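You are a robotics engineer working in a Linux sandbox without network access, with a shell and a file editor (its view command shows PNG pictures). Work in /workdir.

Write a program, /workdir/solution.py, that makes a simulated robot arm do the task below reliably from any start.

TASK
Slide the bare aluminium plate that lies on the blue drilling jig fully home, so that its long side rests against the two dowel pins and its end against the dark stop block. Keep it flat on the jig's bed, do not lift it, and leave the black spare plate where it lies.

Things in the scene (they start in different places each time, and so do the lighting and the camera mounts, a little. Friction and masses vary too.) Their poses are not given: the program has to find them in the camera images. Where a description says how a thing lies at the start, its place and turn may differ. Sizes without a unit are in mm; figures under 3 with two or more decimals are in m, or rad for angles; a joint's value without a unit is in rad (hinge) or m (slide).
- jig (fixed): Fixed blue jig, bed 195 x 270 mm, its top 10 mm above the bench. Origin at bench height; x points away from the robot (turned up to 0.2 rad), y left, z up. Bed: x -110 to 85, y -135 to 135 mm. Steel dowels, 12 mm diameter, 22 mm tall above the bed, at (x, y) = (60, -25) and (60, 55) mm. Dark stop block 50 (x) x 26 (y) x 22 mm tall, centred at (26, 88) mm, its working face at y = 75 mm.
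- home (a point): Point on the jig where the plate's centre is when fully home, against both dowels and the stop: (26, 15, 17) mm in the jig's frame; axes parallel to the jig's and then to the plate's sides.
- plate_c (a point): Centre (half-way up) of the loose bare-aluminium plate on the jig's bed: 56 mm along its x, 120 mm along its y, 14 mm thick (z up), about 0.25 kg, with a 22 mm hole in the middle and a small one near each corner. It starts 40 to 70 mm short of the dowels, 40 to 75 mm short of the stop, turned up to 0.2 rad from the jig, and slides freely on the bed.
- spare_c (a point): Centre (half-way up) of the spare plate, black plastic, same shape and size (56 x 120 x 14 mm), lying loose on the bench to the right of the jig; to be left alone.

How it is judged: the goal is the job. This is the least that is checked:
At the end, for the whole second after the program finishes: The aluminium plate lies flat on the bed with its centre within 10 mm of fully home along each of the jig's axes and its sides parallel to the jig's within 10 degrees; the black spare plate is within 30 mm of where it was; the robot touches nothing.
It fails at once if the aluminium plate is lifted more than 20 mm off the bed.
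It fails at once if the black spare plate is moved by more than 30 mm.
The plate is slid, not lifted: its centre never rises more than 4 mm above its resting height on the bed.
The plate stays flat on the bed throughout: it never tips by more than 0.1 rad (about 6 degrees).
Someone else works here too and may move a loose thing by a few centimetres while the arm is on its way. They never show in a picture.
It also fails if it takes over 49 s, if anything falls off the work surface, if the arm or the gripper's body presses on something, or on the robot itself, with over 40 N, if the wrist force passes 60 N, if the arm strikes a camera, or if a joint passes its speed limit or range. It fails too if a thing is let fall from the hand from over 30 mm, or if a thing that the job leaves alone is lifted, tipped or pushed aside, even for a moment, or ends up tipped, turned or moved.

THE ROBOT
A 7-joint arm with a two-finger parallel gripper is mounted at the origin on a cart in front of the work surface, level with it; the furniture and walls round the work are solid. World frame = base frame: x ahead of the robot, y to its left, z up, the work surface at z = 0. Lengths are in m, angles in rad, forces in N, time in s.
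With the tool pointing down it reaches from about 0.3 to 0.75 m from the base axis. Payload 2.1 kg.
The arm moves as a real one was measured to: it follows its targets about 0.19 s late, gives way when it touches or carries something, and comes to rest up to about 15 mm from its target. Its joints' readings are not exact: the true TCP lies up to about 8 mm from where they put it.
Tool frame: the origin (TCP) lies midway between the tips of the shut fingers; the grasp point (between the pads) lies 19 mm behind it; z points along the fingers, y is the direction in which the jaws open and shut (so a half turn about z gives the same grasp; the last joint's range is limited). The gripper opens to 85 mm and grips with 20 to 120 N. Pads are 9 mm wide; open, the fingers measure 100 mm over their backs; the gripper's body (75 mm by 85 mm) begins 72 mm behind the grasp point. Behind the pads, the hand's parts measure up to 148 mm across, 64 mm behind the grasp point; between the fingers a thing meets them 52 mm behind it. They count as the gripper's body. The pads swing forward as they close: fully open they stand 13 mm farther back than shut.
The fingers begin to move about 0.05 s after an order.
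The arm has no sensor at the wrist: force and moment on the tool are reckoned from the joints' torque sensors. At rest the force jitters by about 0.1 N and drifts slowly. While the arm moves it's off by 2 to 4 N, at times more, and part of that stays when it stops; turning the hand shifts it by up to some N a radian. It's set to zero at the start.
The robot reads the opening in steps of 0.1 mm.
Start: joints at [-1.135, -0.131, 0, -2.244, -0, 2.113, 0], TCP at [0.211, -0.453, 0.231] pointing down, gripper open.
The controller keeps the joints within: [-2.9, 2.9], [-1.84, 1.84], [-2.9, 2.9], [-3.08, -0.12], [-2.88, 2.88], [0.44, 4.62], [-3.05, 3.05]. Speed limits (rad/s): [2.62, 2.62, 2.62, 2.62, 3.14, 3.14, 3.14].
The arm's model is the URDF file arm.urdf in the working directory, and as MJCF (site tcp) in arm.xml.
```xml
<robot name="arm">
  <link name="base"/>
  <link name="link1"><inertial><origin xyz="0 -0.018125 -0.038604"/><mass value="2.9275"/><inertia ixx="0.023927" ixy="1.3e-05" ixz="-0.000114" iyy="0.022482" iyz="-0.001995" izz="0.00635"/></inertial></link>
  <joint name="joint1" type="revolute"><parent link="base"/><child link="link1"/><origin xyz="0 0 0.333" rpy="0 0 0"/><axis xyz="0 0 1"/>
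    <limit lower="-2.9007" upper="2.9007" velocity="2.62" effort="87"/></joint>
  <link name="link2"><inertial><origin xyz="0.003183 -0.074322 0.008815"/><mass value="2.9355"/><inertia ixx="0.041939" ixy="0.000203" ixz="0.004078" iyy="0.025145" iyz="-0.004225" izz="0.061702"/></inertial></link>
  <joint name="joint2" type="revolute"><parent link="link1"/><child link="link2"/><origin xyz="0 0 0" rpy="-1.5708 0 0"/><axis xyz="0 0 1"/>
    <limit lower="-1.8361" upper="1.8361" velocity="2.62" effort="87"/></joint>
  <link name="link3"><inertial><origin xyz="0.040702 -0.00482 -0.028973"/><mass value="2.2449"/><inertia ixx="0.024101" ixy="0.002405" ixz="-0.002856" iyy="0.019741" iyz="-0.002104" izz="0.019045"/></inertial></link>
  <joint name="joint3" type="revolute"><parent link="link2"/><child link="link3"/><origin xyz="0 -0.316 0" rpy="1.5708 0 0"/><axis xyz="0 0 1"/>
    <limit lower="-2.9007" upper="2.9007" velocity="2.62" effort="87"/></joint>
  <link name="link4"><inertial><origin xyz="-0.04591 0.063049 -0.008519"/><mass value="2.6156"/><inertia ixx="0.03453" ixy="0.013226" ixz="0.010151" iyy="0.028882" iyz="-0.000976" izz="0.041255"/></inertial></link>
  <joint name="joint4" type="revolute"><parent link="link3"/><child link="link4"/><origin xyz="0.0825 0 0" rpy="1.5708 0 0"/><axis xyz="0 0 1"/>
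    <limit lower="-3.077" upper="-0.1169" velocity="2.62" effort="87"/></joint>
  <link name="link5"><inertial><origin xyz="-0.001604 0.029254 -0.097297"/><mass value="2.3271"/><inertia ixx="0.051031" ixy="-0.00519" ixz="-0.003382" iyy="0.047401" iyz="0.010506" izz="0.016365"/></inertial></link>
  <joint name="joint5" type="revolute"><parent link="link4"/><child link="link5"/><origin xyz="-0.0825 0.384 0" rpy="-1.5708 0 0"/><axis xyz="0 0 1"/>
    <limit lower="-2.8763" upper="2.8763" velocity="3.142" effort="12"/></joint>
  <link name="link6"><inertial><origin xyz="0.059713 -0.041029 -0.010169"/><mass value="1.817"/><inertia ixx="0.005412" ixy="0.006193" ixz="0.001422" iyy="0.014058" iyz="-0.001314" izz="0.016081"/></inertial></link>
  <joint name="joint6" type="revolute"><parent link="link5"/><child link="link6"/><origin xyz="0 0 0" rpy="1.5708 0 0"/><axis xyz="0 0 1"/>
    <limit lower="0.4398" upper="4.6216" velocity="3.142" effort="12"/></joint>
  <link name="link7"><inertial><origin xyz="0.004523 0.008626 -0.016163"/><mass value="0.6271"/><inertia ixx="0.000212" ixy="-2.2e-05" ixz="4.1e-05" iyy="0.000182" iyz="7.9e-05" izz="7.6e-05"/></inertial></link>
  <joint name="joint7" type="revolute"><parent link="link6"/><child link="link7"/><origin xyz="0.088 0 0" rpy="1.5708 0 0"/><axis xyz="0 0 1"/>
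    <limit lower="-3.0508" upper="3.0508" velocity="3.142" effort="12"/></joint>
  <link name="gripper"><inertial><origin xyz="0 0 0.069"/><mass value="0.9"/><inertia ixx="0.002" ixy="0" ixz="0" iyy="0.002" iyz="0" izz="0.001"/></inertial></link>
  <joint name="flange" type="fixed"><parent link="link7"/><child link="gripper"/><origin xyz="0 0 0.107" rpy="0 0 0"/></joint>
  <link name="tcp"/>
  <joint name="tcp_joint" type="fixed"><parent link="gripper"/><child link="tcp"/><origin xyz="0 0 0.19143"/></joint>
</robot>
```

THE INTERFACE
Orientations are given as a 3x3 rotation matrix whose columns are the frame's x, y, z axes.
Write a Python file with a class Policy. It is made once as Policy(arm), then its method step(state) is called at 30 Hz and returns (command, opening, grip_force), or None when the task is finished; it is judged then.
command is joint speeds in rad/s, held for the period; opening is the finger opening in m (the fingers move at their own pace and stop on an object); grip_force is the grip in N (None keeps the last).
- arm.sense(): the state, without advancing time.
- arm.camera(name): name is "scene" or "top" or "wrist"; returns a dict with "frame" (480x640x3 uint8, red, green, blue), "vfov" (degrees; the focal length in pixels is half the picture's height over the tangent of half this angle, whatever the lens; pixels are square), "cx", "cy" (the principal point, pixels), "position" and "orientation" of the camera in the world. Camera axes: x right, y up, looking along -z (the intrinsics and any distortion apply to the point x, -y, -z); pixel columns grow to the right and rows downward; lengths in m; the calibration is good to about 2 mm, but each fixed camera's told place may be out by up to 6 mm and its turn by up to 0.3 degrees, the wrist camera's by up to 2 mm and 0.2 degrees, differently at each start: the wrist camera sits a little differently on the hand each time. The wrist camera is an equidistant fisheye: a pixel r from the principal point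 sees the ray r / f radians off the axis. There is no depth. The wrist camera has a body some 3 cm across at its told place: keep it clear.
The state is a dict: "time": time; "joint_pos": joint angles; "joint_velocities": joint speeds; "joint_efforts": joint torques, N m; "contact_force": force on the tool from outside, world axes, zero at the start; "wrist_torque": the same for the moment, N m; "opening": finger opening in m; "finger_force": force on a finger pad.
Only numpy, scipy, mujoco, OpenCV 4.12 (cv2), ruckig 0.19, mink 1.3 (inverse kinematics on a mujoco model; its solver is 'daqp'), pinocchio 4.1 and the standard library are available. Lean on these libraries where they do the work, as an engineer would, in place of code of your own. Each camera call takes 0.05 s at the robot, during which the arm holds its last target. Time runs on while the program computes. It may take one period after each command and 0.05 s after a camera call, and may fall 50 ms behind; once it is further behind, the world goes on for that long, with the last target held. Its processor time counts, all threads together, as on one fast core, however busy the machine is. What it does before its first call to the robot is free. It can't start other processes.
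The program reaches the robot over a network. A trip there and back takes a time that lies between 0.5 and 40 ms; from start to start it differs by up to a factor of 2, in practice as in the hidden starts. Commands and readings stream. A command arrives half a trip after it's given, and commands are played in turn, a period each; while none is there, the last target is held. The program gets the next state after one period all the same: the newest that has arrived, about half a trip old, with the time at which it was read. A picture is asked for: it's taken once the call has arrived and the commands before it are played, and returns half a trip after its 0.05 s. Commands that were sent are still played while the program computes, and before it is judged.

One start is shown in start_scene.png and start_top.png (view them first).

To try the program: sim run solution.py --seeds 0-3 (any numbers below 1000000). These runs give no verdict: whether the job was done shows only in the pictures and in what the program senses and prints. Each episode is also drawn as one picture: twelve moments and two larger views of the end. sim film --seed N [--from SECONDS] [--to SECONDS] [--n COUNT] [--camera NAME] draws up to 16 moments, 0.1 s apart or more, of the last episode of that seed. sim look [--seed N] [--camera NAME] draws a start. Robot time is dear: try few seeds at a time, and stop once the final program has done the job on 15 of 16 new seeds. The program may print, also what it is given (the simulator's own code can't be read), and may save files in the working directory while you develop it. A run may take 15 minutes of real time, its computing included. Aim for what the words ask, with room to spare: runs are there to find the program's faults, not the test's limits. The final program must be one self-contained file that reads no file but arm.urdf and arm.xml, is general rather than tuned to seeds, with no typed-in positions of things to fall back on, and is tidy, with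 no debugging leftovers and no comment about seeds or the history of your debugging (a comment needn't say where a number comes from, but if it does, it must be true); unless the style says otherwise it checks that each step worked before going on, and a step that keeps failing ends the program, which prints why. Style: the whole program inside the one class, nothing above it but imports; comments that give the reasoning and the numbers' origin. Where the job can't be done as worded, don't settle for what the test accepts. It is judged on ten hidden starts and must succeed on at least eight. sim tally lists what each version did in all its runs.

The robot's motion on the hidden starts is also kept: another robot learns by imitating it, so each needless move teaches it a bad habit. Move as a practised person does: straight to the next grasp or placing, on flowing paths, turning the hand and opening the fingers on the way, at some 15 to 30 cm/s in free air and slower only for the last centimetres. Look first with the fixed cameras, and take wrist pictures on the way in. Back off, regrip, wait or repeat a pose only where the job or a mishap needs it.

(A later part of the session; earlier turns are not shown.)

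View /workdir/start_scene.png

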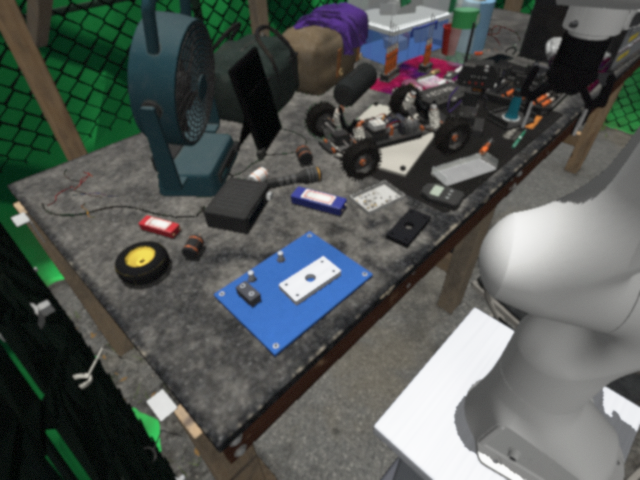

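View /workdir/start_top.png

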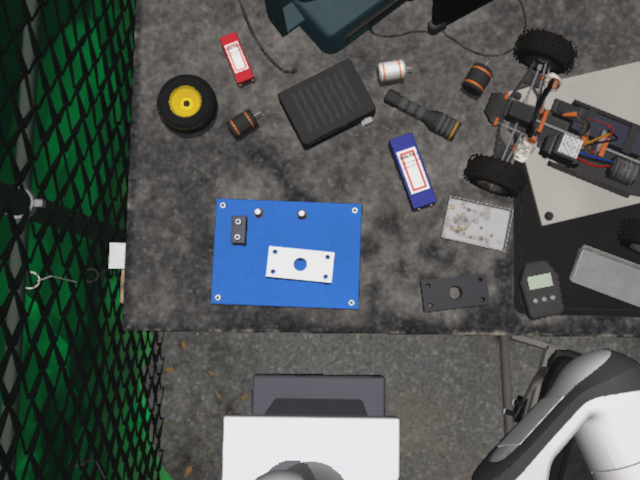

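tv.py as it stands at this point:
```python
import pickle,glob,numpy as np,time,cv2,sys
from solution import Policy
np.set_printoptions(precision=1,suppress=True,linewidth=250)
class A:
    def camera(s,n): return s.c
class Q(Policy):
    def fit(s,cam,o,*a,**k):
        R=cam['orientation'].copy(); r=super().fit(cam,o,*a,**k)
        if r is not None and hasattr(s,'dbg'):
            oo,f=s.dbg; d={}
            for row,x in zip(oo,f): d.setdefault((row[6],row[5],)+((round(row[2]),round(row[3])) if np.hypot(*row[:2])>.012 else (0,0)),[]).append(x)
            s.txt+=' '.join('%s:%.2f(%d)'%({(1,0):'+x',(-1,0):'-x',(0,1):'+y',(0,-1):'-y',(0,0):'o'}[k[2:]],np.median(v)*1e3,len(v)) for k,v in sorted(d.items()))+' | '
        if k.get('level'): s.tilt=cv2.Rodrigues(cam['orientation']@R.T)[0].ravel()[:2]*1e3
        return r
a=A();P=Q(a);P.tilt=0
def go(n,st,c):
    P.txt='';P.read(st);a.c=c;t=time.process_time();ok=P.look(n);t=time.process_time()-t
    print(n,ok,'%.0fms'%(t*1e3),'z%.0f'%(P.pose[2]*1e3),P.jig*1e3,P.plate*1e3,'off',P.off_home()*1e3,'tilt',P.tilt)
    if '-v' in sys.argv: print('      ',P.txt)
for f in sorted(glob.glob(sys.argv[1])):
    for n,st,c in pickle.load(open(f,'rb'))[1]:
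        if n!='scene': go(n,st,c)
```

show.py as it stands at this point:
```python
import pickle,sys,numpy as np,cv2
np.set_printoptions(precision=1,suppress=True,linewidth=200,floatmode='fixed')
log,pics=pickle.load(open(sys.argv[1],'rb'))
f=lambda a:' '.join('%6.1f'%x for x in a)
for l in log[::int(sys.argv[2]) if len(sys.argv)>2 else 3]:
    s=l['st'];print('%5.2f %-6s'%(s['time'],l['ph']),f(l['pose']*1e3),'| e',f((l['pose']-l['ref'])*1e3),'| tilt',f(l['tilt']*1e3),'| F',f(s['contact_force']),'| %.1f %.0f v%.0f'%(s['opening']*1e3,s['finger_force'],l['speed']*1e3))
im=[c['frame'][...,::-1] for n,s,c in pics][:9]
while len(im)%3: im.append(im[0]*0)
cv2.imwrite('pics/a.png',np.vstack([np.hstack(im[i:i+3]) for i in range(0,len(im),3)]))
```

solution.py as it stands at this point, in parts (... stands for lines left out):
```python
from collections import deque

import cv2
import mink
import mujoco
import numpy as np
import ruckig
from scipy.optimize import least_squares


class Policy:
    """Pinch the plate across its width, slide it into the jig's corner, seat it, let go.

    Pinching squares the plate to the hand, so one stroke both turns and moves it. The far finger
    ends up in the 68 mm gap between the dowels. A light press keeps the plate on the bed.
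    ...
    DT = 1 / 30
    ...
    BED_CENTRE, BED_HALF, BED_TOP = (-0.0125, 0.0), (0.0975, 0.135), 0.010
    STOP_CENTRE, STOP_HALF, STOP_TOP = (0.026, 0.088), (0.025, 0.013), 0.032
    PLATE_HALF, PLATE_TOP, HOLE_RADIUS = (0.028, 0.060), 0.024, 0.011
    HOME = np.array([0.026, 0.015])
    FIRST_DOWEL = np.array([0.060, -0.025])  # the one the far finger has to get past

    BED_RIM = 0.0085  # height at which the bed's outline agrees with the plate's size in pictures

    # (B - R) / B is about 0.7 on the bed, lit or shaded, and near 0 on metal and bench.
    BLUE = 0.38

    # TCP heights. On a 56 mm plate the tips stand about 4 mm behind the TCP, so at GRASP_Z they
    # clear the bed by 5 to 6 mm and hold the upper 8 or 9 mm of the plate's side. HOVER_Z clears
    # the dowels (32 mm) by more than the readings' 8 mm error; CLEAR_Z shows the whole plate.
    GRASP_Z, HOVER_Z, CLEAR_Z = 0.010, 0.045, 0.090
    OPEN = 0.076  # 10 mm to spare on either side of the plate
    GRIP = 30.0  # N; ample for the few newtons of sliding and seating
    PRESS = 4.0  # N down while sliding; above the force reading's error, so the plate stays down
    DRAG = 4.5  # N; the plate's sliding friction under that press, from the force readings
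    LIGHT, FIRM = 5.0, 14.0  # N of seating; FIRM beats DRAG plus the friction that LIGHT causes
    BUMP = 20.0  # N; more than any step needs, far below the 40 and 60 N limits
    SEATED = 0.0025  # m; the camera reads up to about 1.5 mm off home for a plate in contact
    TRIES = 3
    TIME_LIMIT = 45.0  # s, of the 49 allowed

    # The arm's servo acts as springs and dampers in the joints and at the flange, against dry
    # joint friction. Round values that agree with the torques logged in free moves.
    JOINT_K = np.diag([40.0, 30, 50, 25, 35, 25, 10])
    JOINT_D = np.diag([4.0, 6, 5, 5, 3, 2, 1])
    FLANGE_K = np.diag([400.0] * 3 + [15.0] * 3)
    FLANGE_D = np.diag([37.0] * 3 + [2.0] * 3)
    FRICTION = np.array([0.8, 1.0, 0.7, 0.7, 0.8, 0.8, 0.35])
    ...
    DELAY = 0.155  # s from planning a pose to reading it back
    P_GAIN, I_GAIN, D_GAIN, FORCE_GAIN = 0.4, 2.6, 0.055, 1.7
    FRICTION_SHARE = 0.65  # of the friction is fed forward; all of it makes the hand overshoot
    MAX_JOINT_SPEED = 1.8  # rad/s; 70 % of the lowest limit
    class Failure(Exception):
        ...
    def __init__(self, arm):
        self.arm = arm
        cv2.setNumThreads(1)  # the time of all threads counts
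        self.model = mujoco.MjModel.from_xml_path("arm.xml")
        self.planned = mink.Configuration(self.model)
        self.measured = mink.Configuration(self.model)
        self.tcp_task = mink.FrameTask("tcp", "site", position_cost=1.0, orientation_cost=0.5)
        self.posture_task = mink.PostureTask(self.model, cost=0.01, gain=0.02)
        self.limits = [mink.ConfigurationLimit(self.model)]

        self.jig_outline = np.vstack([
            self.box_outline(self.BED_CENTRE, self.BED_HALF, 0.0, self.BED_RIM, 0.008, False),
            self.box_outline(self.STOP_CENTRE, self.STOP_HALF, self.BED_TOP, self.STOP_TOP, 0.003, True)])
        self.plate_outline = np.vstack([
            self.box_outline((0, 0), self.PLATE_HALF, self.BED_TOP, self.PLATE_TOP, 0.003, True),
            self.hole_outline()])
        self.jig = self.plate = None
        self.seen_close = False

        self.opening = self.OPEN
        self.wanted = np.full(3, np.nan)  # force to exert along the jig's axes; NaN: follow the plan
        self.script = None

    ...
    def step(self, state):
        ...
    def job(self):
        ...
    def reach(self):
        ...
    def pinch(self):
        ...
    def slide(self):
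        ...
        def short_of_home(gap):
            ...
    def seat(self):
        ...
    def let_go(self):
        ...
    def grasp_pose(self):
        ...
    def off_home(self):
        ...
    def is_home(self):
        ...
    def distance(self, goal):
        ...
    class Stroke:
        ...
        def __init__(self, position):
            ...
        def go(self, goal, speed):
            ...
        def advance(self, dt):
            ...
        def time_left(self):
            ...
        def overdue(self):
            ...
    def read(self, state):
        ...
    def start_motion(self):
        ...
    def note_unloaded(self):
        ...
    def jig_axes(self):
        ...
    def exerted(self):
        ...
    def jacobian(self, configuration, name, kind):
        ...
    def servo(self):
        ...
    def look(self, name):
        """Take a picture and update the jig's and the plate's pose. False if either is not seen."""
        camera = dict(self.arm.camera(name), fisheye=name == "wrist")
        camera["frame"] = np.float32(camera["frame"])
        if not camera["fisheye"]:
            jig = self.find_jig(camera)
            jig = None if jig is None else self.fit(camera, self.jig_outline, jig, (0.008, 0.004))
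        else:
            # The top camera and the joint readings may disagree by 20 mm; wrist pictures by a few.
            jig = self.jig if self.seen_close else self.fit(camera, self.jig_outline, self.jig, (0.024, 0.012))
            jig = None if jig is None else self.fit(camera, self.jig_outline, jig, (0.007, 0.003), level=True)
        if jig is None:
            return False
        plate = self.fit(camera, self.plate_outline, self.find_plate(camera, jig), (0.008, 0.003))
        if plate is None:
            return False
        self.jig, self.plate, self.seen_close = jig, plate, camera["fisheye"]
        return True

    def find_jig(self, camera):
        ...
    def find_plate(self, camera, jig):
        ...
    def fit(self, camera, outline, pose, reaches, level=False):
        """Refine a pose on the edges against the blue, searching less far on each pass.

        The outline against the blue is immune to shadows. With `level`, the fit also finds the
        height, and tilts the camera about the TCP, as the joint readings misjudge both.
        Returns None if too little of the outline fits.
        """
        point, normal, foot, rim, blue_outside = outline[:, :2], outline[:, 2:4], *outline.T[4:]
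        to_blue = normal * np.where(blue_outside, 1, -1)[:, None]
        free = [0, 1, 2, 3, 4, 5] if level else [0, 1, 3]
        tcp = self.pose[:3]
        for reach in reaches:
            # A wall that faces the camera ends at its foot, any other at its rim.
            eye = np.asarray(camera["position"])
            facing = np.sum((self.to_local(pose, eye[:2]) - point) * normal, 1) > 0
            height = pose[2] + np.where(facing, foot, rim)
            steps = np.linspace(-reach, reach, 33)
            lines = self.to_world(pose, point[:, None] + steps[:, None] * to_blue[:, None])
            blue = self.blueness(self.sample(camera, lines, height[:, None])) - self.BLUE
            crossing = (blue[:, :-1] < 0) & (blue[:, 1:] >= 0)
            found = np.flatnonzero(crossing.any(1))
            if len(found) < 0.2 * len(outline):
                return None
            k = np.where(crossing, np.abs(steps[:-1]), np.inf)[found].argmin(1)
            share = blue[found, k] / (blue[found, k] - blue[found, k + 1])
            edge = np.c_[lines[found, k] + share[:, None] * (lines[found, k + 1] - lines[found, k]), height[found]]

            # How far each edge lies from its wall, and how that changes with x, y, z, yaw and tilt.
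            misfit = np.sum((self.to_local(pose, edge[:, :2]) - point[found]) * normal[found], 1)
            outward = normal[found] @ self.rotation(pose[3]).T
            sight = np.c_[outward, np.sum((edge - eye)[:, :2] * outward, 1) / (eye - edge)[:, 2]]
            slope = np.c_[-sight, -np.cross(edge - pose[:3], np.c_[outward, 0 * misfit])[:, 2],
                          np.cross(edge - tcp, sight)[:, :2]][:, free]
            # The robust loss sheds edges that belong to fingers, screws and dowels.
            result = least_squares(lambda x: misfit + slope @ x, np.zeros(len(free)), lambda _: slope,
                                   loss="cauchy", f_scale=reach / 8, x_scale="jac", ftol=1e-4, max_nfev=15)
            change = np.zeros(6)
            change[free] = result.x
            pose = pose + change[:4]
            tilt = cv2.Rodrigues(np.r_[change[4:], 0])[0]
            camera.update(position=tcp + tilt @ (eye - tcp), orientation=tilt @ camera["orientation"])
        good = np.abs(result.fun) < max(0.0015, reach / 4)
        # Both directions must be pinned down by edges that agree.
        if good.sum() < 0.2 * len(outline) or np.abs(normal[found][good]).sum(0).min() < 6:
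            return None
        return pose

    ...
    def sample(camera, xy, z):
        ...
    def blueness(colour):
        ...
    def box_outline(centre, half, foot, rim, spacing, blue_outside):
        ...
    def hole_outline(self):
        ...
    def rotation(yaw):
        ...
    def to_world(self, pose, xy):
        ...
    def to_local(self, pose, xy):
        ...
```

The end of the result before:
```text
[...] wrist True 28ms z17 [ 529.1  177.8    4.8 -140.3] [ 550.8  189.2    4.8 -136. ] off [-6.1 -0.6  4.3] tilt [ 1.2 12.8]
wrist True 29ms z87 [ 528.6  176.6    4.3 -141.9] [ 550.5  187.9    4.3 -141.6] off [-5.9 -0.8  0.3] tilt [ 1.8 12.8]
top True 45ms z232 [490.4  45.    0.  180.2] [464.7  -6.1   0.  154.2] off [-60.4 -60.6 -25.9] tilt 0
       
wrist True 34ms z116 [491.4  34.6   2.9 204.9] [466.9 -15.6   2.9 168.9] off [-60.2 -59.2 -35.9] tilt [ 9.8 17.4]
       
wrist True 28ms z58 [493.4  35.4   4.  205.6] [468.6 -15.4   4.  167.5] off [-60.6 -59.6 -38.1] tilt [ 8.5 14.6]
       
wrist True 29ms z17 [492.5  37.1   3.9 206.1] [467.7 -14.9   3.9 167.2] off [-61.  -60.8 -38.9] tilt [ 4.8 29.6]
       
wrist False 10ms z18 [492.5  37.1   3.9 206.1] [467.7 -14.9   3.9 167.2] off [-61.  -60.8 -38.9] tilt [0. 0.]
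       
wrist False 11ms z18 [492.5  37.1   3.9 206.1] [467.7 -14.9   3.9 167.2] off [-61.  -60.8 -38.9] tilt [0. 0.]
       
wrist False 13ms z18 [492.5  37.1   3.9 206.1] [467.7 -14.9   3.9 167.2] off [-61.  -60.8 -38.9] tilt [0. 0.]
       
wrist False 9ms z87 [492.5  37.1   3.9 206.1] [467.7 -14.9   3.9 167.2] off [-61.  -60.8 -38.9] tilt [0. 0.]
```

```bash
cd /workdir; python - <<'E'
s=open('solution.py').read()
def rep(a,b):
    global s
    assert s.count(a)==1,a
    s=s.replace(a,b)
def between(a,b,new):
    global s
    i=s.index(a); j=s.index(b,i); s=s[:i]+new+s[j:]
between('        if not camera["fisheye"]:','        if jig is None:\n            return False','''        # The top camera and the joint readings may disagree by 20 mm, hence the wide first search.
        jig = self.jig if camera["fisheye"] else self.find_jig(camera)
        if jig is not None:
            jig = self.fit(camera, self.jig_outline, jig, (0.024, 0.012))
        if jig is not None:
            jig = self.fit(camera, self.jig_outline, jig, (0.008, 0.004), level=camera["fisheye"])
''')
rep("        self.jig, self.plate, self.seen_close = jig, plate, camera[\"fisheye\"]\n","        self.jig, self.plate = jig, plate\n")
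rep("        self.seen_close = False\n","")
rep("from scipy.optimize import least_squares\n","")
rep("        free = [0, 1, 2, 3, 4, 5] if level else [0, 1, 3]\n","""        free = [0, 1, 2, 3, 4, 5] if level else [0, 1, 3]
        # A weak pull towards no change steadies whatever the visible edges leave open, mostly tilt.
        pull = np.diag([0.1, 0.1, 0.05, 0.001, 0.02, 0.02])[np.ix_(free, free)]
""")
between("            # The robust loss","            pose = pose + change","""            # Cauchy weights shed edges that belong to fingers, screws and dowels.
            change, left = np.zeros(6), misfit
            for scale in reach / np.array([2, 4, 8, 8, 8]):
                weighted = slope.T / (1 + (left / scale) ** 2)
                change[free] = np.linalg.solve(weighted @ slope + pull, -weighted @ misfit)
                left = misfit + slope @ change[free]
""")
rep("good = np.abs(result.fun) < max(0.0015, reach / 4)","good = np.abs(left) < reach / 2")
open('solution.py','w').write(s)
E
python tv.py 'data/[qr]*' | cut -c1-170
cat > tv2.py <<'E'
import pickle,glob,numpy as np,sys
from solution import Policy
np.set_printoptions(precision=1,suppress=True,linewidth=250)
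class A:
    def camera(s,n): return s.c
a=A();P=Policy(a);r=np.random.default_rng(0);n_=bad=0
for f in sorted(glob.glob(sys.argv[1])):
    for i,(n,st,c) in enumerate(pickle.load(open(f,'rb'))[1]):
        if n=='scene': continue
        P.read(st);a.c=c;P.look(n);j,p=P.jig.copy(),P.plate.copy()
        if n=='top': continue
        for k in range(6):
            P.jig=j+r.uniform(-1,1,4)*([.014,.014,.008,.04] if i==1 else [.005,.005,.003,.02]); ok=P.look(n); e=np.r_[P.jig-j,P.plate-p]*1e3; n_+=1
            if not ok or (np.abs(e)>[1.5,1.5,1,8]*2).any(): bad+=1; print(f,i,ok,e)
        P.jig=j
print(bad,n_)
E
python tv2.py 'data/[qr]*'
```

```text
top True 54ms z232 [490.4  45.    0.  180.2] [464.6  -5.5   0.  145.4] off [-60.5 -60.1 -34.8] tilt 0
wrist True 32ms z127 [493.1  35.4   3.8 203.6] [468.1 -15.5   3.8 166.9] off [-60.8 -59.8 -36.7] tilt [12.4  8.4]
wrist True 30ms z126 [493.2  35.4   3.7 203.6] [468.2 -15.6   3.7 166.8] off [-60.8 -59.8 -36.8] tilt [12.5  8.2]
wrist True 30ms z52 [494.3  36.3   4.1 205.7] [469.2 -15.    4.1 168.3] off [-61.1 -60.1 -37.4] tilt [11.5  7.5]
wrist True 29ms z66 [495.9  34.7   3.8 205.2] [470.8 -16.5   3.8 168.7] off [-61.  -60.1 -36.5] tilt [12.5  8.5]
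wrist True 28ms z122 [496.5  33.8   3.  203.6] [471.1 -17.6   3.  164.9] off [-61.3 -60.2 -38.7] tilt [12.7  4.7]
top True 45ms z232 [ 467.8   46.3    0.  -197.2] [ 443.3   22.4    0.  -111.9] off [-45.3 -43.3  85.3] tilt [12.7  4.7]
wrist True 28ms z122 [ 464.8   43.3    4.  -169.6] [440.7  19.    4.  -77.9] off [-45.6 -43.1  91.8] tilt [12.3  5.6]
wrist True 28ms z121 [ 464.9   43.3    4.  -169. ] [440.8  18.9   4.  -78. ] off [-45.7 -43.1  91. ] tilt [12.   5.4]
wrist True 29ms z52 [ 466.1   43.8    4.2 -167.3] [441.7  19.5   4.2 -76.4] off [-46.1 -43.1  90.9] tilt [7.4 4.2]
wrist True 32ms z66 [ 467.9   42.6    4.  -167.8] [443.6  18.3   4.  -73. ] off [-45.8 -43.1  94.8] tilt [10.2  5.7]
wrist True 32ms z120 [ 468.1   41.6    3.7 -169.6] [443.6  17.5   3.7 -81.7] off [-46.1 -43.   87.9] tilt [10.9  5.3]
top True 57ms z232 [ 467.8   46.3    0.  -197.2] [ 443.3   22.4    0.  -111.9] off [-45.3 -43.3  85.3] tilt [10.9  5.3]
wrist True 29ms z111 [ 464.5   43.6    4.2 -169.4] [440.2  19.3   4.2 -76.8] off [-45.8 -43.1  92.6] tilt [11.   4.7]
wrist True 29ms z59 [ 465.7   44.5    4.4 -167.3] [441.5  20.    4.4 -76. ] off [-45.8 -43.1  91.3] tilt [9.5 8.2]
wrist True 28ms z10 [ 466.2   45.4    4.7 -166.5] [442.4  21.1   4.7 -74.5] off [-45.4 -42.9  92. ] tilt [4.6 5.8]
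wrist True 28ms z14 [ 467.4   44.4    4.8 -166.6] [ 494.3   53.6    4.8 -164.9] off [-0.9 -1.5  1.6] tilt [2.1 5.6]
wrist True 29ms z14 [ 467.4   44.4    4.9 -166.7] [ 494.4   53.7    4.9 -164.3] off [-0.9 -1.4  2.4] tilt [2.3 6. ]
wrist True 21ms z14 [ 467.4   44.5    4.9 -166.6] [ 494.5   53.7    4.9 -163.9] off [-0.9 -1.4  2.7] tilt [2.4 5.7]
wrist True 21ms z99 [ 467.2   43.2    4.4 -169.4] [ 494.7   52.9    4.4 -167.6] off [-0.5 -0.8  1.8] tilt [3.7 4.7]
wrist True 21ms z99 [ 467.2   43.     4.3 -169. ] [ 494.7   52.8    4.3 -167.7] off [-0.6 -0.8  1.3] tilt [2.3 4.7]
wrist True 21ms z56 [ 467.1   43.8    4.6 -167.9] [ 494.7   53.6    4.6 -169. ] off [-0.4 -0.7 -1.1] tilt [4.2 5.3]
wrist True 21ms z10 [ 467.2   44.1    4.7 -166.9] [ 495.1   54.4    4.7 -167. ] off [-0.1 -0.2 -0.1] tilt [2.6 5.5]
wrist True 20ms z11 [ 467.3   44.2    4.8 -167.2] [ 494.8   54.4    4.8 -165.8] off [-0.6 -0.5  1.3] tilt [2.8 5.4]
wrist True 20ms z11 [ 467.4   44.3    4.8 -167.1] [ 494.8   54.3    4.8 -165.5] off [-0.6 -0.5  1.5] tilt [2.8 5.6]
wrist True 21ms z11 [ 467.4   44.3    4.8 -166.9] [ 494.9   54.4    4.8 -165.6] off [-0.6 -0.5  1.3] tilt [2.4 5.4]
wrist True 21ms z89 [ 467.3   43.2    4.2 -168.6] [ 495.    52.9    4.2 -169.8] off [-0.3 -0.7 -1.1] tilt [2. 4.]
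wrist True 21ms z89 [ 467.3   43.2    4.2 -168.7] [ 495.    52.8    4.2 -169.6] off [-0.3 -0.8 -0.9] tilt [1.5 3.8]
wrist True 22ms z56 [ 467.1   43.6    4.6 -167.9] [ 494.9   53.5    4.6 -167.9] off [-0.3 -0.5  0. ] tilt [3.5 5.1]
wrist True 21ms z10 [ 466.9   44.1    4.6 -166.9] [ 494.8   54.6    4.6 -167.3] off [-0.3 -0.1 -0.4] tilt [3.2 4.6]
wrist True 22ms z11 [ 467.4   44.3    4.9 -166.9] [ 495.2   54.6    4.9 -166.3] off [-0.4 -0.3  0.6] tilt [3.1 5.6]
wrist True 30ms z11 [ 467.5   44.3    5.  -167. ] [ 495.2   54.6    5.  -166.6] off [-0.4 -0.3  0.4] tilt [3.1 5.7]
wrist True 37ms z11 [ 467.5   44.3    5.  -167. ] [ 495.2   54.6    5.  -166.5] off [-0.4 -0.3  0.5] tilt [3.1 5.7]
wrist True 34ms z99 [ 467.4   43.1    4.1 -168.9] [ 494.9   52.7    4.1 -169.2] off [-0.5 -0.9 -0.4] tilt [1.8 3.2]
top True 68ms z232 [490.4  45.    0.  180.2] [464.6  -5.5   0.  145.4] off [-60.5 -60.1 -34.8] tilt [1.8 3.2]
wrist True 36ms z116 [492.2  35.1   3.7 204.2] [467.3 -15.7   3.7 168.6] off [-60.7 -59.7 -35.6] tilt [11.5 10.2]
wrist True 36ms z58 [494.   36.    4.5 205.1] [468.9 -15.2   4.5 167.8] off [-61.  -60.  -37.4] tilt [10.6  6.9]
wrist True 34ms z17 [493.8  37.5   4.7 206.2] [467.5 -14.8   4.7 167. ] off [-62.5 -60.8 -39.2] tilt [9.4 6.6]
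wrist True 34ms z18 [496.2  35.7   4.6 206. ] [516.   54.6   4.6 209.5] off [-2.8 -0.5  3.5] tilt [6.5 7.8]
wrist True 33ms z18 [496.3  35.8   4.7 206.1] [516.2  54.8   4.7 209.7] off [-2.7 -0.5  3.6] tilt [6.7 8.4]
wrist True 37ms z18 [496.4  35.9   4.7 206.1] [516.2  54.8   4.7 209.8] off [-2.7 -0.5  3.6] tilt [6.7 8.3]
wrist True 35ms z87 [496.1  34.8   4.1 204.4] [516.3  53.5   4.1 205.6] off [-2.4 -0.8  1.2] tilt [8.1 7.1]
top True 61ms z232 [ 530.7  181.5    0.  -164.2] [ 499.2  151.2    0.  -332.1] off [ -52.2  -50.  -168. ] tilt [8.1 7.1]
wrist True 35ms z101 [ 527.9  179.4    4.  -142.7] [ 496.6  148.     4.  -321. ] off [ -52.5  -50.5 -178.3] tilt [9.7 6.8]
wrist True 35ms z60 [ 527.7  178.6    3.7 -140.5] [ 496.8  148.     3.7 -318.7] off [ -52.3  -49.7 -178.2] tilt [ 5.6 12.2]
wrist True 22ms z15 [ 527.8  179.9    4.6 -139.2] [ 495.7  149.5    4.6 -317. ] off [ -53.5  -49.6 -177.8] tilt [ 5.7 12.8]
wrist True 20ms z17 [ 529.1  177.8    4.7 -140.1] [ 546.   190.     4.7 -139.5] off [-11.   -0.7   0.6] tilt [ 1.2 12.3]
wrist True 19ms z17 [ 529.4  178.     4.9 -139.7] [ 546.5  190.1    4.9 -136.2] off [-10.8  -0.7   3.5] tilt [ 1.4 12.8]
wrist True 19ms z17 [ 529.4  178.     4.9 -139.8] [ 546.6  190.     4.9 -133.7] off [-10.6  -0.7   6.1] tilt [ 1.5 13. ]
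wrist True 19ms z87 [ 528.9  176.8    4.1 -141.5] [ 548.4  188.2    4.1 -136.7] off [-8.4 -1.1  4.8] tilt [ 1.9 10.8]
wrist True 18ms z87 [ 528.9  176.8    4.2 -141.7] [ 548.4  188.1    4.2 -136.4] off [-8.3 -1.1  5.3] tilt [ 1.1 11.4]
wrist True 19ms z59 [ 528.5  177.2    4.1 -140.9] [ 548.1  188.7    4.1 -135.9] off [-8.3 -0.9  5. ] tilt [ 1.5 11.4]
wrist True 19ms z47 [ 528.6  177.3    4.5 -140.6] [ 548.1  189.     4.5 -136.1] off [-8.3 -0.7  4.5] tilt [ 2.5 11.3]
wrist True 18ms z16 [ 528.7  177.6    4.5 -139.6] [ 547.3  189.7    4.5 -134.4] off [-9.2 -0.4  5.2] tilt [ 2.  10.4]
wrist True 19ms z17 [ 529.   177.6    4.7 -140.2] [ 549.2  189.2    4.7 -136.4] off [-7.6 -0.8  3.8] tilt [ 1.4 11.4]
wrist True 18ms z17 [ 529.2  177.7    4.8 -140.4] [ 549.6  189.2    4.8 -133.4] off [-7.3 -0.8  7. ] tilt [ 1.5 12.2]
wrist True 18ms z17 [ 529.2  177.7    4.8 -139.8] [ 549.9  189.1    4.8 -131.9] off [-7.2 -0.9  8. ] tilt [ 0.6 11.6]
wrist True 18ms z87 [ 528.9  176.6    4.1 -141.8] [ 550.9  187.5    4.1 -133.6] off [-5.7 -1.1  8.2] tilt [ 1.2 10.4]
wrist True 19ms z87 [ 528.9  176.6    4.2 -141.8] [ 550.9  187.5    4.2 -133.1] off [-5.7 -1.1  8.7] tilt [ 1.  10.6]
wrist True 19ms z60 [ 528.8  177.1    4.1 -141.1] [ 550.8  188.     4.1 -133.4] off [-5.7 -1.1  7.7] tilt [ 1.7 10.7]
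wrist True 18ms z16 [ 528.6  177.5    4.5 -139.8] [ 549.7  189.     4.5 -132.6] off [-6.7 -0.6  7.2] tilt [ 2.4 10.4]
wrist True 18ms z17 [ 529.   177.7    4.7 -140. ] [ 550.6  189.1    4.7 -137.8] off [-6.3 -0.7  2.2] tilt [ 1.  11.7]
wrist True 17ms z17 [ 529.1  177.8    4.8 -140.1] [ 550.7  189.2    4.8 -136.7] off [-6.2 -0.7  3.4] tilt [ 0.8 12. ]
wrist True 18ms z17 [ 529.1  177.8    4.7 -140.1] [ 550.7  189.1    4.7 -135.9] off [-6.1 -0.7  4.2] tilt [ 0.8 11.8]
wrist True 18ms z87 [ 528.9  176.6    4.  -141.6] [ 550.6  187.6    4.  -141.5] off [-6.  -1.   0.1] tilt [0.6 9.8]
0 360
```

```bash
cd /workdir; sed -i 's/CLEAR_Z = 0.010,/CLEAR_Z = 0.009,/; s/SEATED = 0.0025  # m; the camera reads up to about 1.5 mm/SEATED = 0.002  # m; the camera reads up to about 1 mm/; s/clear the bed by 5 to 6 mm and hold the upper 8 or 9 mm of/clear the bed by 3 mm or a little more and hold about 10 mm of/' solution.py; cat solution.py tail.py > dev.py; sim run dev.py --seeds 2-3; for f in $(ls data/r*|tail -2); do python show.py $f 2 | awk '$1>3.5' | cut -c1-150; done
```

```text
seed 2: ran (8.91 s)
  peaks (forces smoothed over 0.04 s; joint_speed as a share of its limit): {'wrist_N': 18.41, 'joint_speed': 0.38}
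  printed:
    0.00 top True 76ms tcp [ 211.4 -453.7  232.1  436. ] jig [ 530.7  181.5    0.  -164.2] plate [ 499.2  151.2    0.  -332.1] off [ -52.2  -50.  -168. ] [0. 0. 0.]
    2.65 wrist True 39ms tcp [ 483.4  109.5  101.1 -287. ] jig [ 527.9  179.4    4.  -142.4] plate [ 496.6  148.     4.  -320.6] off [ -52.5  -50.5 -178.2] [-0.1 -1.2  0.1]
    3.40 wrist True 32ms tcp [ 497.4  144.4   59.9 -310. ] jig [ 527.8  178.6    3.7 -140.5] plate [ 496.8  148.     3.7 -318.5] off [ -52.4  -49.7 -178.1] [ 0.6 -1.7  0.3]
    4.35 wrist True 37ms tcp [ 496.9  148.2   14.  -328.2] jig [ 527.8  179.9    4.5 -139.3] plate [ 495.8  149.4    4.5 -316.5] off [ -53.4  -49.7 -177.2] [-3.3 -1.1 18.8]
    6.14 wrist True 36ms tcp [ 558.3  188.7   15.7 -152.4] jig [ 529.   178.     4.7 -139.8] plate [ 556.5  188.9    4.7 -140.3] off [-0.3 -0.4 -0.4] [ -8.1 -16.9   4.6]
    7.56 wrist True 23ms tcp [ 558.2  190.1   87.1 -148.7] jig [ 529.   176.5    4.2 -141.9] plate [ 556.4  186.7    4.2 -142.8] off [-0.3 -1.  -0.9] [-1.6 -0.7 -0.9]
    Plate is home: off by -0.3 and -1.0 mm, -0.1 degrees.
    data/r1799219607259.pkl
seed 3: ran (8.61 s)
  peaks (forces smoothed over 0.04 s; joint_speed as a share of its limit): {'wrist_N': 18.54, 'joint_speed': 0.31}
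  printed:
    0.00 top True 74ms tcp [ 211.4 -453.7  232.1  436. ] jig [460.   83.7   0.   35.1] plate [ 420.7   37.6    0.  -102.2] off [ -66.9  -59.6 -137.3] [0. 0. 0.]
    2.22 wrist True 41ms tcp [405.9  -3.8 111.6 -61.7] jig [460.3  88.6   5.1  56. ] plate [421.4  41.    5.1 -81. ] off [ -67.5  -60.3 -137. ] [-0.1  0.6 -1.6]
    3.03 wrist True 43ms tcp [422.6  37.9  59.2 -79.8] jig [461.4  88.7   4.4  57.9] plate [422.6  41.7   4.4 -79.3] off [ -67.5  -59.7 -137.2] [ 1.1 -1.6 -1.8]
    3.98 wrist True 34ms tcp [423.2  41.1  14.9 -76.6] jig [461.6  90.6   5.1  58.7] plate [421.3  43.    5.1 -76.1] off [ -69.1  -60.1 -134.7] [-4.7  0.1 14.8]
    5.87 wrist True 31ms tcp [490.5 104.   16.3  57.1] jig [463.3  88.6   5.   58.3] plate [488.3 105.    5.   59.1] off [-0.2 -0.1  0.8] [ -3.5 -18.1   1.9]
    7.25 wrist True 37ms tcp [491.2 105.4  87.4  57.8] jig [463.3  87.1   4.7  56.9] plate [488.2 103.    4.7  54.3] off [-0.2 -0.6 -2.6] [ 0.7 -2.  -1. ]
    Plate is home: off by -0.2 and -0.6 mm, -0.1 degrees.
    data/r1799219601817.pkl
seed 2 drawn, picture: /workdir/pics/film_13_2.png
seed 3 drawn, picture: /workdir/pics/film_13_3.png
2 run
 3.55 reach   422.9   40.8   26.8  -79.2 | e    0.3   -0.9    9.6    0.0 | tilt    0.2    0.2 | F   -0.1   -1.5   -0.9 | 76.0 0 v78
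 3.62 reach   422.6   41.0   21.9  -79.2 | e    0.0   -0.7    7.2    0.0 | tilt   -0.1    0.4 | F   -0.3   -1.2   -2.0 | 76.0 0 v66
 3.68 reach   422.4   41.2   18.1  -79.2 | e   -0.2   -0.5    4.4    0.1 | tilt   -0.2    0.6 | F   -0.7   -2.0   -2.4 | 76.0 0 v49
 3.75 reach   422.2   41.4   15.6  -78.9 | e   -0.4   -0.3    2.2    0.4 | tilt   -0.5    1.1 | F   -0.6   -0.8   -2.1 | 76.0 0 v25
 3.82 pinch   421.8   41.4   14.6  -78.3 | e   -0.8   -0.3    1.2    1.0 | tilt   -1.5    0.1 | F   -0.7   -1.0   -2.0 | 76.0 0 v8
 3.88 pinch   421.7   41.2   14.4  -77.5 | e   -0.9   -0.5    1.0    1.8 | tilt   -1.6   -1.4 | F   -0.5   -0.8   -1.9 | 70.1 0 v7
 3.95 pinch   421.8   41.1   14.4  -76.7 | e   -0.8   -0.6    0.9    2.6 | tilt   -1.4   -2.8 | F    2.9   -1.1    0.5 | 60.1 2 v43
 4.07 slide   423.5   41.3   15.4  -77.4 | e    0.4   -0.8    1.6    0.8 | tilt    3.1   -3.8 | F   -1.1   -1.2    0.5 | 54.0 33 v5
 4.13 slide   423.4   41.3   15.4  -78.2 | e   -1.2   -2.1    0.8   -3.2 | tilt    3.0   -4.3 | F   -1.3   -1.8    2.4 | 54.0 33 v1
 4.20 slide   423.7   41.6   15.5  -78.8 | e   -4.0   -4.5    0.6  -10.2 | tilt    3.4   -4.3 | F   -1.4   -1.9   -2.0 | 54.0 32 v14
 4.27 slide   425.2   43.5   15.5  -77.2 | e   -7.2   -6.6    0.6  -18.2 | tilt    4.5   -3.5 | F   -2.7   -2.9   -0.1 | 54.0 32 v59
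 4.33 slide   428.9   47.0   15.6  -70.2 | e   -9.2   -7.9    0.7  -22.7 | tilt    7.2   -2.9 | F   -4.5   -4.4    1.3 | 54.0 32 v92
 4.40 slide   433.8   51.7   15.7  -61.0 | e  -10.2   -8.2    0.8  -25.8 | tilt    8.8   -2.2 | F   -4.1   -4.2    1.8 | 54.0 32 v110
 4.47 slide   439.4   56.9   15.7  -48.8 | e  -10.7   -8.2    0.8  -26.1 | tilt    8.3   -1.9 | F   -3.4   -3.5    1.7 | 54.0 32 v116
 4.53 slide   445.1   61.9   15.7  -34.2 | e  -10.9   -8.2    0.9  -23.8 | tilt    6.9   -1.9 | F   -3.3   -3.8    1.3 | 54.0 32 v114
 4.60 slide   451.0   66.7   15.7  -19.9 | e  -11.0   -8.6    0.9  -21.9 | tilt    5.7   -2.1 | F   -2.5   -3.4    2.4 | 54.0 32 v110
 4.67 slide   457.0   71.2   15.8   -7.6 | e  -11.1   -9.2    0.9  -22.0 | tilt    5.2   -1.8 | F   -2.8   -2.4    1.1 | 54.0 32 v113
 4.73 slide   462.9   75.9   15.8    3.3 | e  -11.1   -9.6    1.0  -23.4 | tilt    5.0   -0.7 | F   -2.9   -2.6    1.3 | 54.0 32 v112
 4.80 slide   468.8   80.6   15.9   14.2 | e  -10.8   -9.6    1.0  -24.0 | tilt    4.8    0.7 | F   -2.7   -2.2    1.4 | 54.0 32 v114
 4.87 slide   474.5   85.4   15.9   25.4 | e   -9.7   -8.8    1.1  -22.3 | tilt    4.4    1.6 | F   -2.4   -2.2    1.9 | 54.0 32 v109
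 4.93 slide   479.8   89.8   16.0   35.9 | e   -7.5   -6.9    1.1  -18.1 | tilt    3.9    2.1 | F   -2.2   -3.1    0.9 | 54.0 32 v95
 5.00 slide   484.1   93.4   16.0   44.6 | e   -4.6   -4.6    1.2  -12.0 | tilt    3.6    2.4 | F   -2.8   -2.8    0.5 | 54.0 33 v71
 5.07 slide   487.1   95.8   16.1   50.2 | e   -1.9   -2.8    1.2   -6.8 | tilt    3.6    2.6 | F   -1.1   -2.6   -0.3 | 54.0 32 v51
 5.13 slide   489.5   97.4   16.1   52.6 | e    0.8   -1.5    1.3   -4.5 | tilt    5.5    3.5 | F   -1.1   -2.8    0.5 | 54.0 32 v29
 5.20 slide   490.2   98.1   16.2   53.4 | e    1.8   -1.4    1.3   -3.9 | tilt    6.3    3.6 | F   -1.0   -3.1   -0.9 | 54.0 32 v2
 5.27 slide   490.2   98.2   16.2   53.5 | e    1.7   -2.9    1.3   -4.0 | tilt    6.4    3.0 | F   -1.6   -3.9    0.4 | 54.0 32 v3
 5.33 slide   490.3   98.4   16.2   53.0 | e    1.7   -4.7    1.3   -4.6 | tilt    6.7    2.2 | F   -2.3   -5.4    0.0 | 54.0 32 v4
 5.40 slide   490.4   98.7   16.2   53.1 | e    1.8   -6.2    1.4   -4.6 | tilt    7.2    0.9 | F   -3.7   -7.1    1.8 | 54.0 33 v4
 5.47 slide   490.5   99.0   16.2   53.4 | e    1.8   -7.1    1.4   -4.4 | tilt    7.0   -0.6 | F   -3.8   -7.6    1.7 | 54.0 33 v6
 5.53 slide   490.5   99.3   16.2   53.3 | e    1.7   -7.1    1.4   -4.8 | tilt    6.4   -1.7 | F   -3.9   -7.9    1.6 | 54.0 33 v4
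 5.60 slide   490.5   99.4   16.2   54.0 | e    1.7   -7.0    1.4   -4.1 | tilt    5.8   -2.5 | F   -4.0   -6.9    1.7 | 54.0 33 v2
 5.67 seat    490.5   99.4   16.2   54.5 | e    1.7   -7.1    1.4   -3.6 | tilt    5.7   -2.5 | F   -4.2   -5.5    1.5 | 54.0 33 v2
 5.73 seat    490.5   99.6   16.2   54.9 | e    1.7   -6.9    1.4   -3.1 | tilt    5.6   -2.0 | F   -3.2   -7.6    0.8 | 54.0 33 v11
 5.80 seat    490.4  103.1   16.3   56.5 | e    1.6   -3.4    1.4   -1.6 | tilt    5.1    3.4 | F   -1.9   -7.5   -1.6 | 54.0 32 v89
 5.87 let_go  490.5  104.0   16.3   57.1 | e    1.7   -2.4    1.4   -0.9 | tilt    4.9    3.5 | F   -3.5  -18.1    1.9 | 54.0 33 v1
 5.98 let_go  490.5  104.0   16.3   57.8 | e    1.0   -1.5    1.4    0.1 | tilt    5.3    1.7 | F   -3.4  -19.1    1.9 | 54.0 33 v2
 6.05 let_go  490.3  103.5   16.2   57.5 | e    0.2   -1.1    1.4    0.2 | tilt    4.7    0.5 | F   -1.5   -8.2    0.1 | 54.0 32 v1
 6.12 let_go  490.2  103.3   16.1   57.6 | e   -0.2   -0.8    1.3    0.4 | tilt    4.3   -0.5 | F    0.1   -3.3   -4.0 | 55.4 9 v8
 6.18 let_go  490.1  103.8   15.9   59.2 | e   -0.4   -0.2    1.1    2.1 | tilt    4.2   -1.4 | F    1.3   -0.9   -1.2 | 64.9 0 v14
 6.25 let_go  489.9  104.9   16.0   61.1 | e   -0.6    0.9    0.8    4.0 | tilt    4.4   -1.9 | F    1.0   -1.1   -0.8 | 74.7 0 v19
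 6.32 let_go  489.7  105.8   16.0   61.1 | e   -0.8    1.8   -0.4    4.0 | tilt    4.5   -1.9 | F    1.2   -0.8   -1.0 | 76.0 0 v8
 6.38 let_go  489.8  105.8   16.1   59.3 | e   -0.7    1.8   -3.0    2.2 | tilt    4.8   -2.0 | F    1.3   -0.8   -1.1 | 76.0 0 v6
 6.45 let_go  490.1  105.2   16.7   57.4 | e   -0.4    1.2   -7.2    0.3 | tilt    5.4   -2.6 | F    1.0   -1.0   -1.1 | 76.0 0 v21
 6.52 let_go  490.1  104.4   18.5   56.1 | e   -0.4    0.3  -12.1   -1.0 | tilt    4.7   -3.6 | F    0.8   -0.7   -1.5 | 76.0 0 v46
 6.58 let_go  489.9  103.7   22.6   55.1 | e   -0.6   -0.3  -16.2   -2.0 | tilt    3.1   -4.1 | F    0.4   -0.3   -1.3 | 76.0 0 v78
 6.65 let_go  489.9  103.7   29.0   54.5 | e   -0.6   -0.3  -18.9   -2.6 | tilt    1.6   -3.8 | F    0.4   -0.2   -0.8 | 76.0 0 v114
 6.72 let_go  490.1  104.1   37.4   54.3 | e   -0.3    0.1  -19.9   -2.8 | tilt    0.9   -2.5 | F    0.3   -0.5   -1.2 | 76.0 0 v140
 6.78 let_go  490.6  104.8   47.1   54.3 | e    0.2    0.8  -19.3   -2.9 | tilt    0.5   -0.4 | F   -0.1   -1.1   -1.5 | 76.0 0 v152
 6.85 let_go  491.1  105.6   57.1   54.1 | e    0.7    1.5  -17.5   -3.1 | tilt    0.0    2.1 | F   -1.0   -1.2   -1.8 | 76.0 0 v150
 6.92 let_go  491.5  106.3   66.6   54.2 | e    1.0    2.3  -14.7   -2.9 | tilt   -0.3    4.5 | F   -0.4   -0.7   -1.3 | 76.0 0 v134
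 6.98 let_go  491.6  106.7   74.7   55.7 | e    1.1    2.7  -11.2   -1.4 | tilt   -0.4    5.7 | F    0.1   -1.4   -0.6 | 76.0 0 v110
 7.05 let_go  491.5  106.7   80.9   57.6 | e    1.0    2.7   -7.6    0.5 | tilt   -0.5    5.8 | F   -0.1   -1.8   -0.5 | 76.0 0 v77
 7.12 let_go  491.3  106.3   84.9   58.6 | e    0.8    2.3   -4.8    1.4 | tilt   -0.5    5.5 | F   -0.0   -2.3   -0.7 | 76.0 0 v43
 7.18 let_go  491.1  105.7   86.8   58.4 | e    0.6    1.7   -3.2    1.2 | tilt   -0.7    5.6 | F    0.0   -1.8   -0.9 | 76.0 0 v18
 7.25         491.2  105.4   87.4   57.8 | e    0.7    1.4   -2.6    0.6 | tilt   -0.4    5.9 | F    0.7   -2.0   -1.0 | 76.0 0 v4
 3.55 reach   497.5  145.3   52.0 -307.6 | e    0.7   -2.7   10.2   10.9 | tilt   -0.2   -2.4 | F   -0.2   -2.4    0.7 | 76.0 0 v47
 3.62 reach   497.6  145.8   48.9 -308.0 | e    0.7   -2.2   11.6   10.5 | tilt    0.0   -2.5 | F    0.2   -2.4    1.6 | 76.0 0 v51
 3.68 reach   498.0  146.1   44.9 -308.0 | e    1.1   -1.9   12.4   10.5 | tilt    1.5   -2.5 | F   -0.3   -2.4    1.1 | 76.0 0 v68
 3.75 reach   498.3  146.1   40.1 -307.8 | e    1.4   -1.9   12.2   10.7 | tilt    2.7   -2.9 | F   -1.3   -1.7    1.2 | 76.0 0 v80
 3.82 reach   498.2  146.1   34.7 -308.9 | e    1.3   -1.9   11.4    9.6 | tilt    2.4   -3.1 | F   -1.4   -1.3    1.4 | 76.0 0 v86
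 3.88 reach   497.8  146.2   29.1 -311.6 | e    1.0   -1.7   10.2    7.0 | tilt    1.4   -2.8 | F   -0.8   -1.4    0.9 | 76.0 0 v84
 3.95 reach   497.5  146.6   23.8 -314.6 | e    0.6   -1.4    8.3    3.9 | tilt    0.7   -2.4 | F   -1.0   -1.4    0.8 | 76.0 0 v75
 4.02 reach   497.2  147.0   19.3 -317.6 | e    0.4   -1.0    5.7    0.9 | tilt    0.5   -2.2 | F   -0.7   -2.0   -0.2 | 76.0 0 v62
 4.08 reach   497.0  147.4   16.1 -321.0 | e    0.1   -0.5    3.2   -2.5 | tilt    0.5   -2.3 | F    0.0   -1.9    0.2 | 76.0 0 v37
 4.15 pinch   496.7  147.8   14.4 -325.1 | e   -0.1   -0.2    1.7   -6.6 | tilt    0.3   -2.6 | F   -0.3   -2.2    0.4 | 76.0 0 v15
 4.22 pinch   496.4  148.0   14.0 -328.2 | e   -0.4    0.0    1.3   -9.7 | tilt   -0.4   -3.1 | F   -0.2   -1.8    1.5 | 74.7 0 v3
 4.28 pinch   496.2  148.2   13.8 -328.9 | e   -0.6    0.3    1.1  -10.4 | tilt   -1.0   -2.9 | F   -0.1   -1.9    1.2 | 65.1 0 v4
 4.35 slide   496.9  148.2   14.0 -328.2 | e    0.0    0.2    1.2   -9.7 | tilt    0.9   -2.5 | F   -3.3   -1.1   18.8 | 55.2 13 v17
 4.47 slide   497.0  148.3   14.6 -327.2 | e   -1.2   -0.5    1.0  -12.4 | tilt    1.1   -1.3 | F    1.3   -1.3    0.7 | 54.1 33 v3
 4.54 slide   497.1  148.3   14.6 -326.9 | e   -3.6   -1.9    0.6  -19.2 | tilt    1.1   -1.2 | F   -0.3   -2.8    3.0 | 54.1 33 v3
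 4.61 slide   497.7  148.7   14.6 -324.0 | e   -7.1   -4.0    0.6  -28.0 | tilt    1.7   -0.9 | F   -2.0   -3.3    2.9 | 54.1 33 v23
 4.67 slide   500.3  150.4   14.7 -315.1 | e   -9.9   -5.5    0.7  -34.2 | tilt    4.0    0.4 | F   -3.3   -4.1    4.0 | 54.1 33 v67
 4.74 slide   505.0  153.5   14.8 -300.7 | e  -11.0   -5.9    0.8  -36.5 | tilt    7.9    2.2 | F   -2.9   -3.3    3.3 | 54.1 33 v96
 4.81 slide   510.5  157.1   14.9 -283.7 | e  -11.5   -5.9    0.9  -36.5 | tilt    9.2    3.0 | F   -2.7   -3.1    2.3 | 54.1 33 v103
 4.88 slide   516.4  160.9   14.9 -265.8 | e  -11.7   -5.7    0.9  -35.6 | tilt    8.2    3.0 | F   -2.7   -3.5    2.7 | 54.1 33 v103
 4.94 slide   522.2  164.6   14.9 -248.0 | e  -11.8   -5.6    0.9  -34.9 | tilt    6.4    2.6 | F   -3.6   -3.7    3.3 | 54.1 33 v103
 5.01 slide   528.1  168.0   15.0 -230.5 | e  -11.9   -5.7    1.0  -34.4 | tilt    5.0    2.3 | F   -3.7   -2.4    2.7 | 54.1 33 v102
 5.08 slide   534.0  171.3   15.0 -213.8 | e  -11.7   -5.9    1.0  -33.7 | tilt    4.2    2.1 | F   -3.7   -3.0    3.3 | 54.1 33 v101
 5.14 slide   539.8  174.3   15.0 -197.7 | e  -10.7   -5.6    1.0  -31.1 | tilt    3.9    1.9 | F   -3.9   -3.7    3.7 | 54.1 33 v97
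 5.21 slide   545.1  177.1   15.1 -182.7 | e   -8.6   -4.8    1.1  -25.3 | tilt    3.4    1.5 | F   -4.7   -3.6    4.6 | 54.1 33 v81
 5.28 slide   549.5  179.3   15.1 -169.9 | e   -5.8   -3.6    1.1  -16.8 | tilt    2.6    1.1 | F   -4.3   -3.4    4.3 | 54.1 33 v63
 5.34 slide   552.6  180.9   15.2 -161.3 | e   -2.8   -2.6    1.2   -9.0 | tilt    2.5    1.0 | F   -4.2   -3.0    3.2 | 54.1 33 v52
 5.41 slide   555.2  182.2   15.2 -157.3 | e    0.4   -2.1    1.2   -5.2 | tilt    5.1    2.1 | F   -4.3   -2.8    4.4 | 54.1 33 v29
 5.47 slide   556.0  182.8   15.3 -156.1 | e    1.8   -2.8    1.3   -4.2 | tilt    6.1    2.1 | F   -3.4   -3.2    3.0 | 54.1 33 v1
 5.54 slide   556.0  182.9   15.3 -156.4 | e    2.1   -4.0    1.3   -4.7 | tilt    6.6    1.0 | F   -2.6   -3.2    1.5 | 54.1 33 v3
 5.61 slide   556.1  183.3   15.3 -157.3 | e    1.6   -5.0    1.3   -5.7 | tilt    7.3    0.1 | F   -3.1   -3.7    2.0 | 54.1 33 v12
 5.67 slide   557.0  184.5   15.4 -157.6 | e    1.4   -5.1    1.4   -6.1 | tilt    8.5    0.5 | F   -4.1   -4.3    3.9 | 54.1 33 v32
 5.74 slide   557.5  185.2   15.4 -155.8 | e    0.9   -5.6    1.4   -4.6 | tilt    6.5   -0.9 | F   -5.8   -5.7    5.1 | 54.1 33 v3
 5.81 slide   557.6  185.3   15.3 -154.7 | e    0.6   -5.9    1.3   -3.6 | tilt    2.1   -3.0 | F   -7.2   -6.0    6.3 | 54.1 33 v1
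 5.88 slide   557.7  185.2   15.3 -154.7 | e    0.6   -6.0    1.3   -3.6 | tilt   -0.9   -4.4 | F   -7.9   -5.7    6.4 | 54.1 33 v1
 5.94 seat    557.7  185.1   15.3 -154.6 | e    0.6   -6.0    1.3   -3.6 | tilt   -1.0   -4.7 | F   -8.4   -4.5    6.2 | 54.1 33 v3
 6.01 seat    557.6  185.4   15.4 -154.3 | e    0.6   -5.8    1.4   -3.3 | tilt   -0.9   -4.4 | F   -6.8   -7.4    4.5 | 54.1 33 v11
 6.08 seat    558.0  188.8   15.6 -154.0 | e    0.9   -2.4    1.6   -2.9 | tilt    0.4    2.0 | F   -2.8  -22.1    1.4 | 54.1 33 v10
 6.14 let_go  558.3  188.7   15.7 -152.4 | e    1.2   -2.4    1.7   -1.3 | tilt    0.9    1.6 | F   -8.1  -16.9    4.6 | 54.1 33 v1
 6.26 let_go  558.3  188.7   15.6 -152.3 | e    0.8   -1.5    1.6   -0.8 | tilt    1.5    0.2 | F   -8.0  -17.9    5.1 | 54.1 33 v1
 6.33 let_go  558.0  188.1   15.5 -152.5 | e    0.1   -1.2    1.5   -0.5 | tilt    1.0   -1.4 | F   -4.5   -8.4    4.1 | 54.1 33 v2
 6.39 let_go  557.9  187.9   15.4 -153.2 | e   -0.3   -0.9    1.4   -0.9 | tilt    0.9   -2.0 | F   -1.6   -3.7   -1.4 | 55.5 8 v10
 6.46 let_go  557.5  188.7   15.1 -155.9 | e   -0.7    0.0    1.1   -3.5 | tilt    0.2   -0.4 | F   -1.3   -1.5    0.5 | 65.0 0 v24
 6.53 let_go  557.2  190.1   15.3 -157.3 | e   -1.1    1.4    0.9   -4.9 | tilt    0.1    0.9 | F   -1.6   -1.8    0.1 | 74.8 0 v19
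 6.59 let_go  557.0  190.9   15.4 -157.8 | e   -1.3    2.2   -0.1   -5.4 | tilt    0.5    1.0 | F   -1.5   -1.4    0.1 | 76.0 0 v7
 6.66 let_go  557.1  191.0   15.6 -158.9 | e   -1.1    2.3   -2.6   -6.5 | tilt    1.3    0.3 | F   -1.6   -1.4    0.1 | 76.0 0 v5
 6.72 let_go  557.6  190.4   16.2 -160.4 | e   -0.7    1.7   -6.8   -8.0 | tilt    2.6   -0.6 | F   -1.2   -1.2   -0.7 | 76.0 0 v20
 6.79 let_go  558.7  189.8   18.0 -161.2 | e    0.5    1.1  -11.7   -8.8 | tilt    5.7   -1.2 | F   -0.5   -1.6   -1.0 | 76.0 0 v46
 6.86 let_go  559.4  189.4   21.8 -162.0 | e    1.1    0.7  -16.2   -9.6 | tilt    7.1   -1.4 | F   -0.6   -1.2   -0.7 | 76.0 0 v76
 6.92 let_go  559.2  189.3   27.9 -162.5 | e    1.0    0.5  -19.3  -10.1 | tilt    5.9   -1.0 | F   -0.6   -1.3   -1.2 | 76.0 0 v108
 6.99 let_go  558.8  189.5   36.0 -162.8 | e    0.5    0.8  -20.7  -10.4 | tilt    3.9    0.3 | F   -0.7   -1.3   -0.1 | 76.0 0 v135
 7.06 let_go  558.4  190.2   45.5 -163.0 | e    0.1    1.4  -20.3  -10.6 | tilt    2.7    2.9 | F   -0.9   -1.8   -0.4 | 76.0 0 v152
 7.12 let_go  558.2  190.8   55.5 -162.4 | e   -0.0    2.1  -18.5  -10.1 | tilt    2.0    5.7 | F   -1.2   -1.1    0.0 | 76.0 0 v153
 7.19 let_go  558.3  191.1   65.3 -160.0 | e    0.0    2.4  -15.6   -7.6 | tilt    1.6    7.0 | F   -1.7   -0.7    0.9 | 76.0 0 v140
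 7.26 let_go  558.4  191.0   73.8 -156.8 | e    0.1    2.2  -11.9   -4.4 | tilt    1.2    7.3 | F   -2.0   -1.0    0.5 | 76.0 0 v115
 7.33 let_go  558.4  190.8   80.4 -154.0 | e    0.2    2.1   -8.0   -1.6 | tilt    0.9    7.1 | F   -1.5   -1.1    0.6 | 76.0 0 v83
 7.39 let_go  558.2  190.8   84.6 -151.5 | e   -0.0    2.1   -5.0    0.9 | tilt    0.7    6.8 | F   -0.9    0.0    0.0 | 76.0 0 v47
 7.46 let_go  558.0  190.6   86.6 -149.8 | e   -0.2    1.9   -3.4    2.6 | tilt    0.5    6.1 | F   -1.1   -0.3   -0.1 | 76.0 0 v17
 7.53 let_go  558.1  190.3   87.1 -148.9 | e   -0.1    1.6   -2.9    3.5 | tilt    0.9    5.3 | F   -1.0   -0.4   -0.2 | 76.0 0 v8
```

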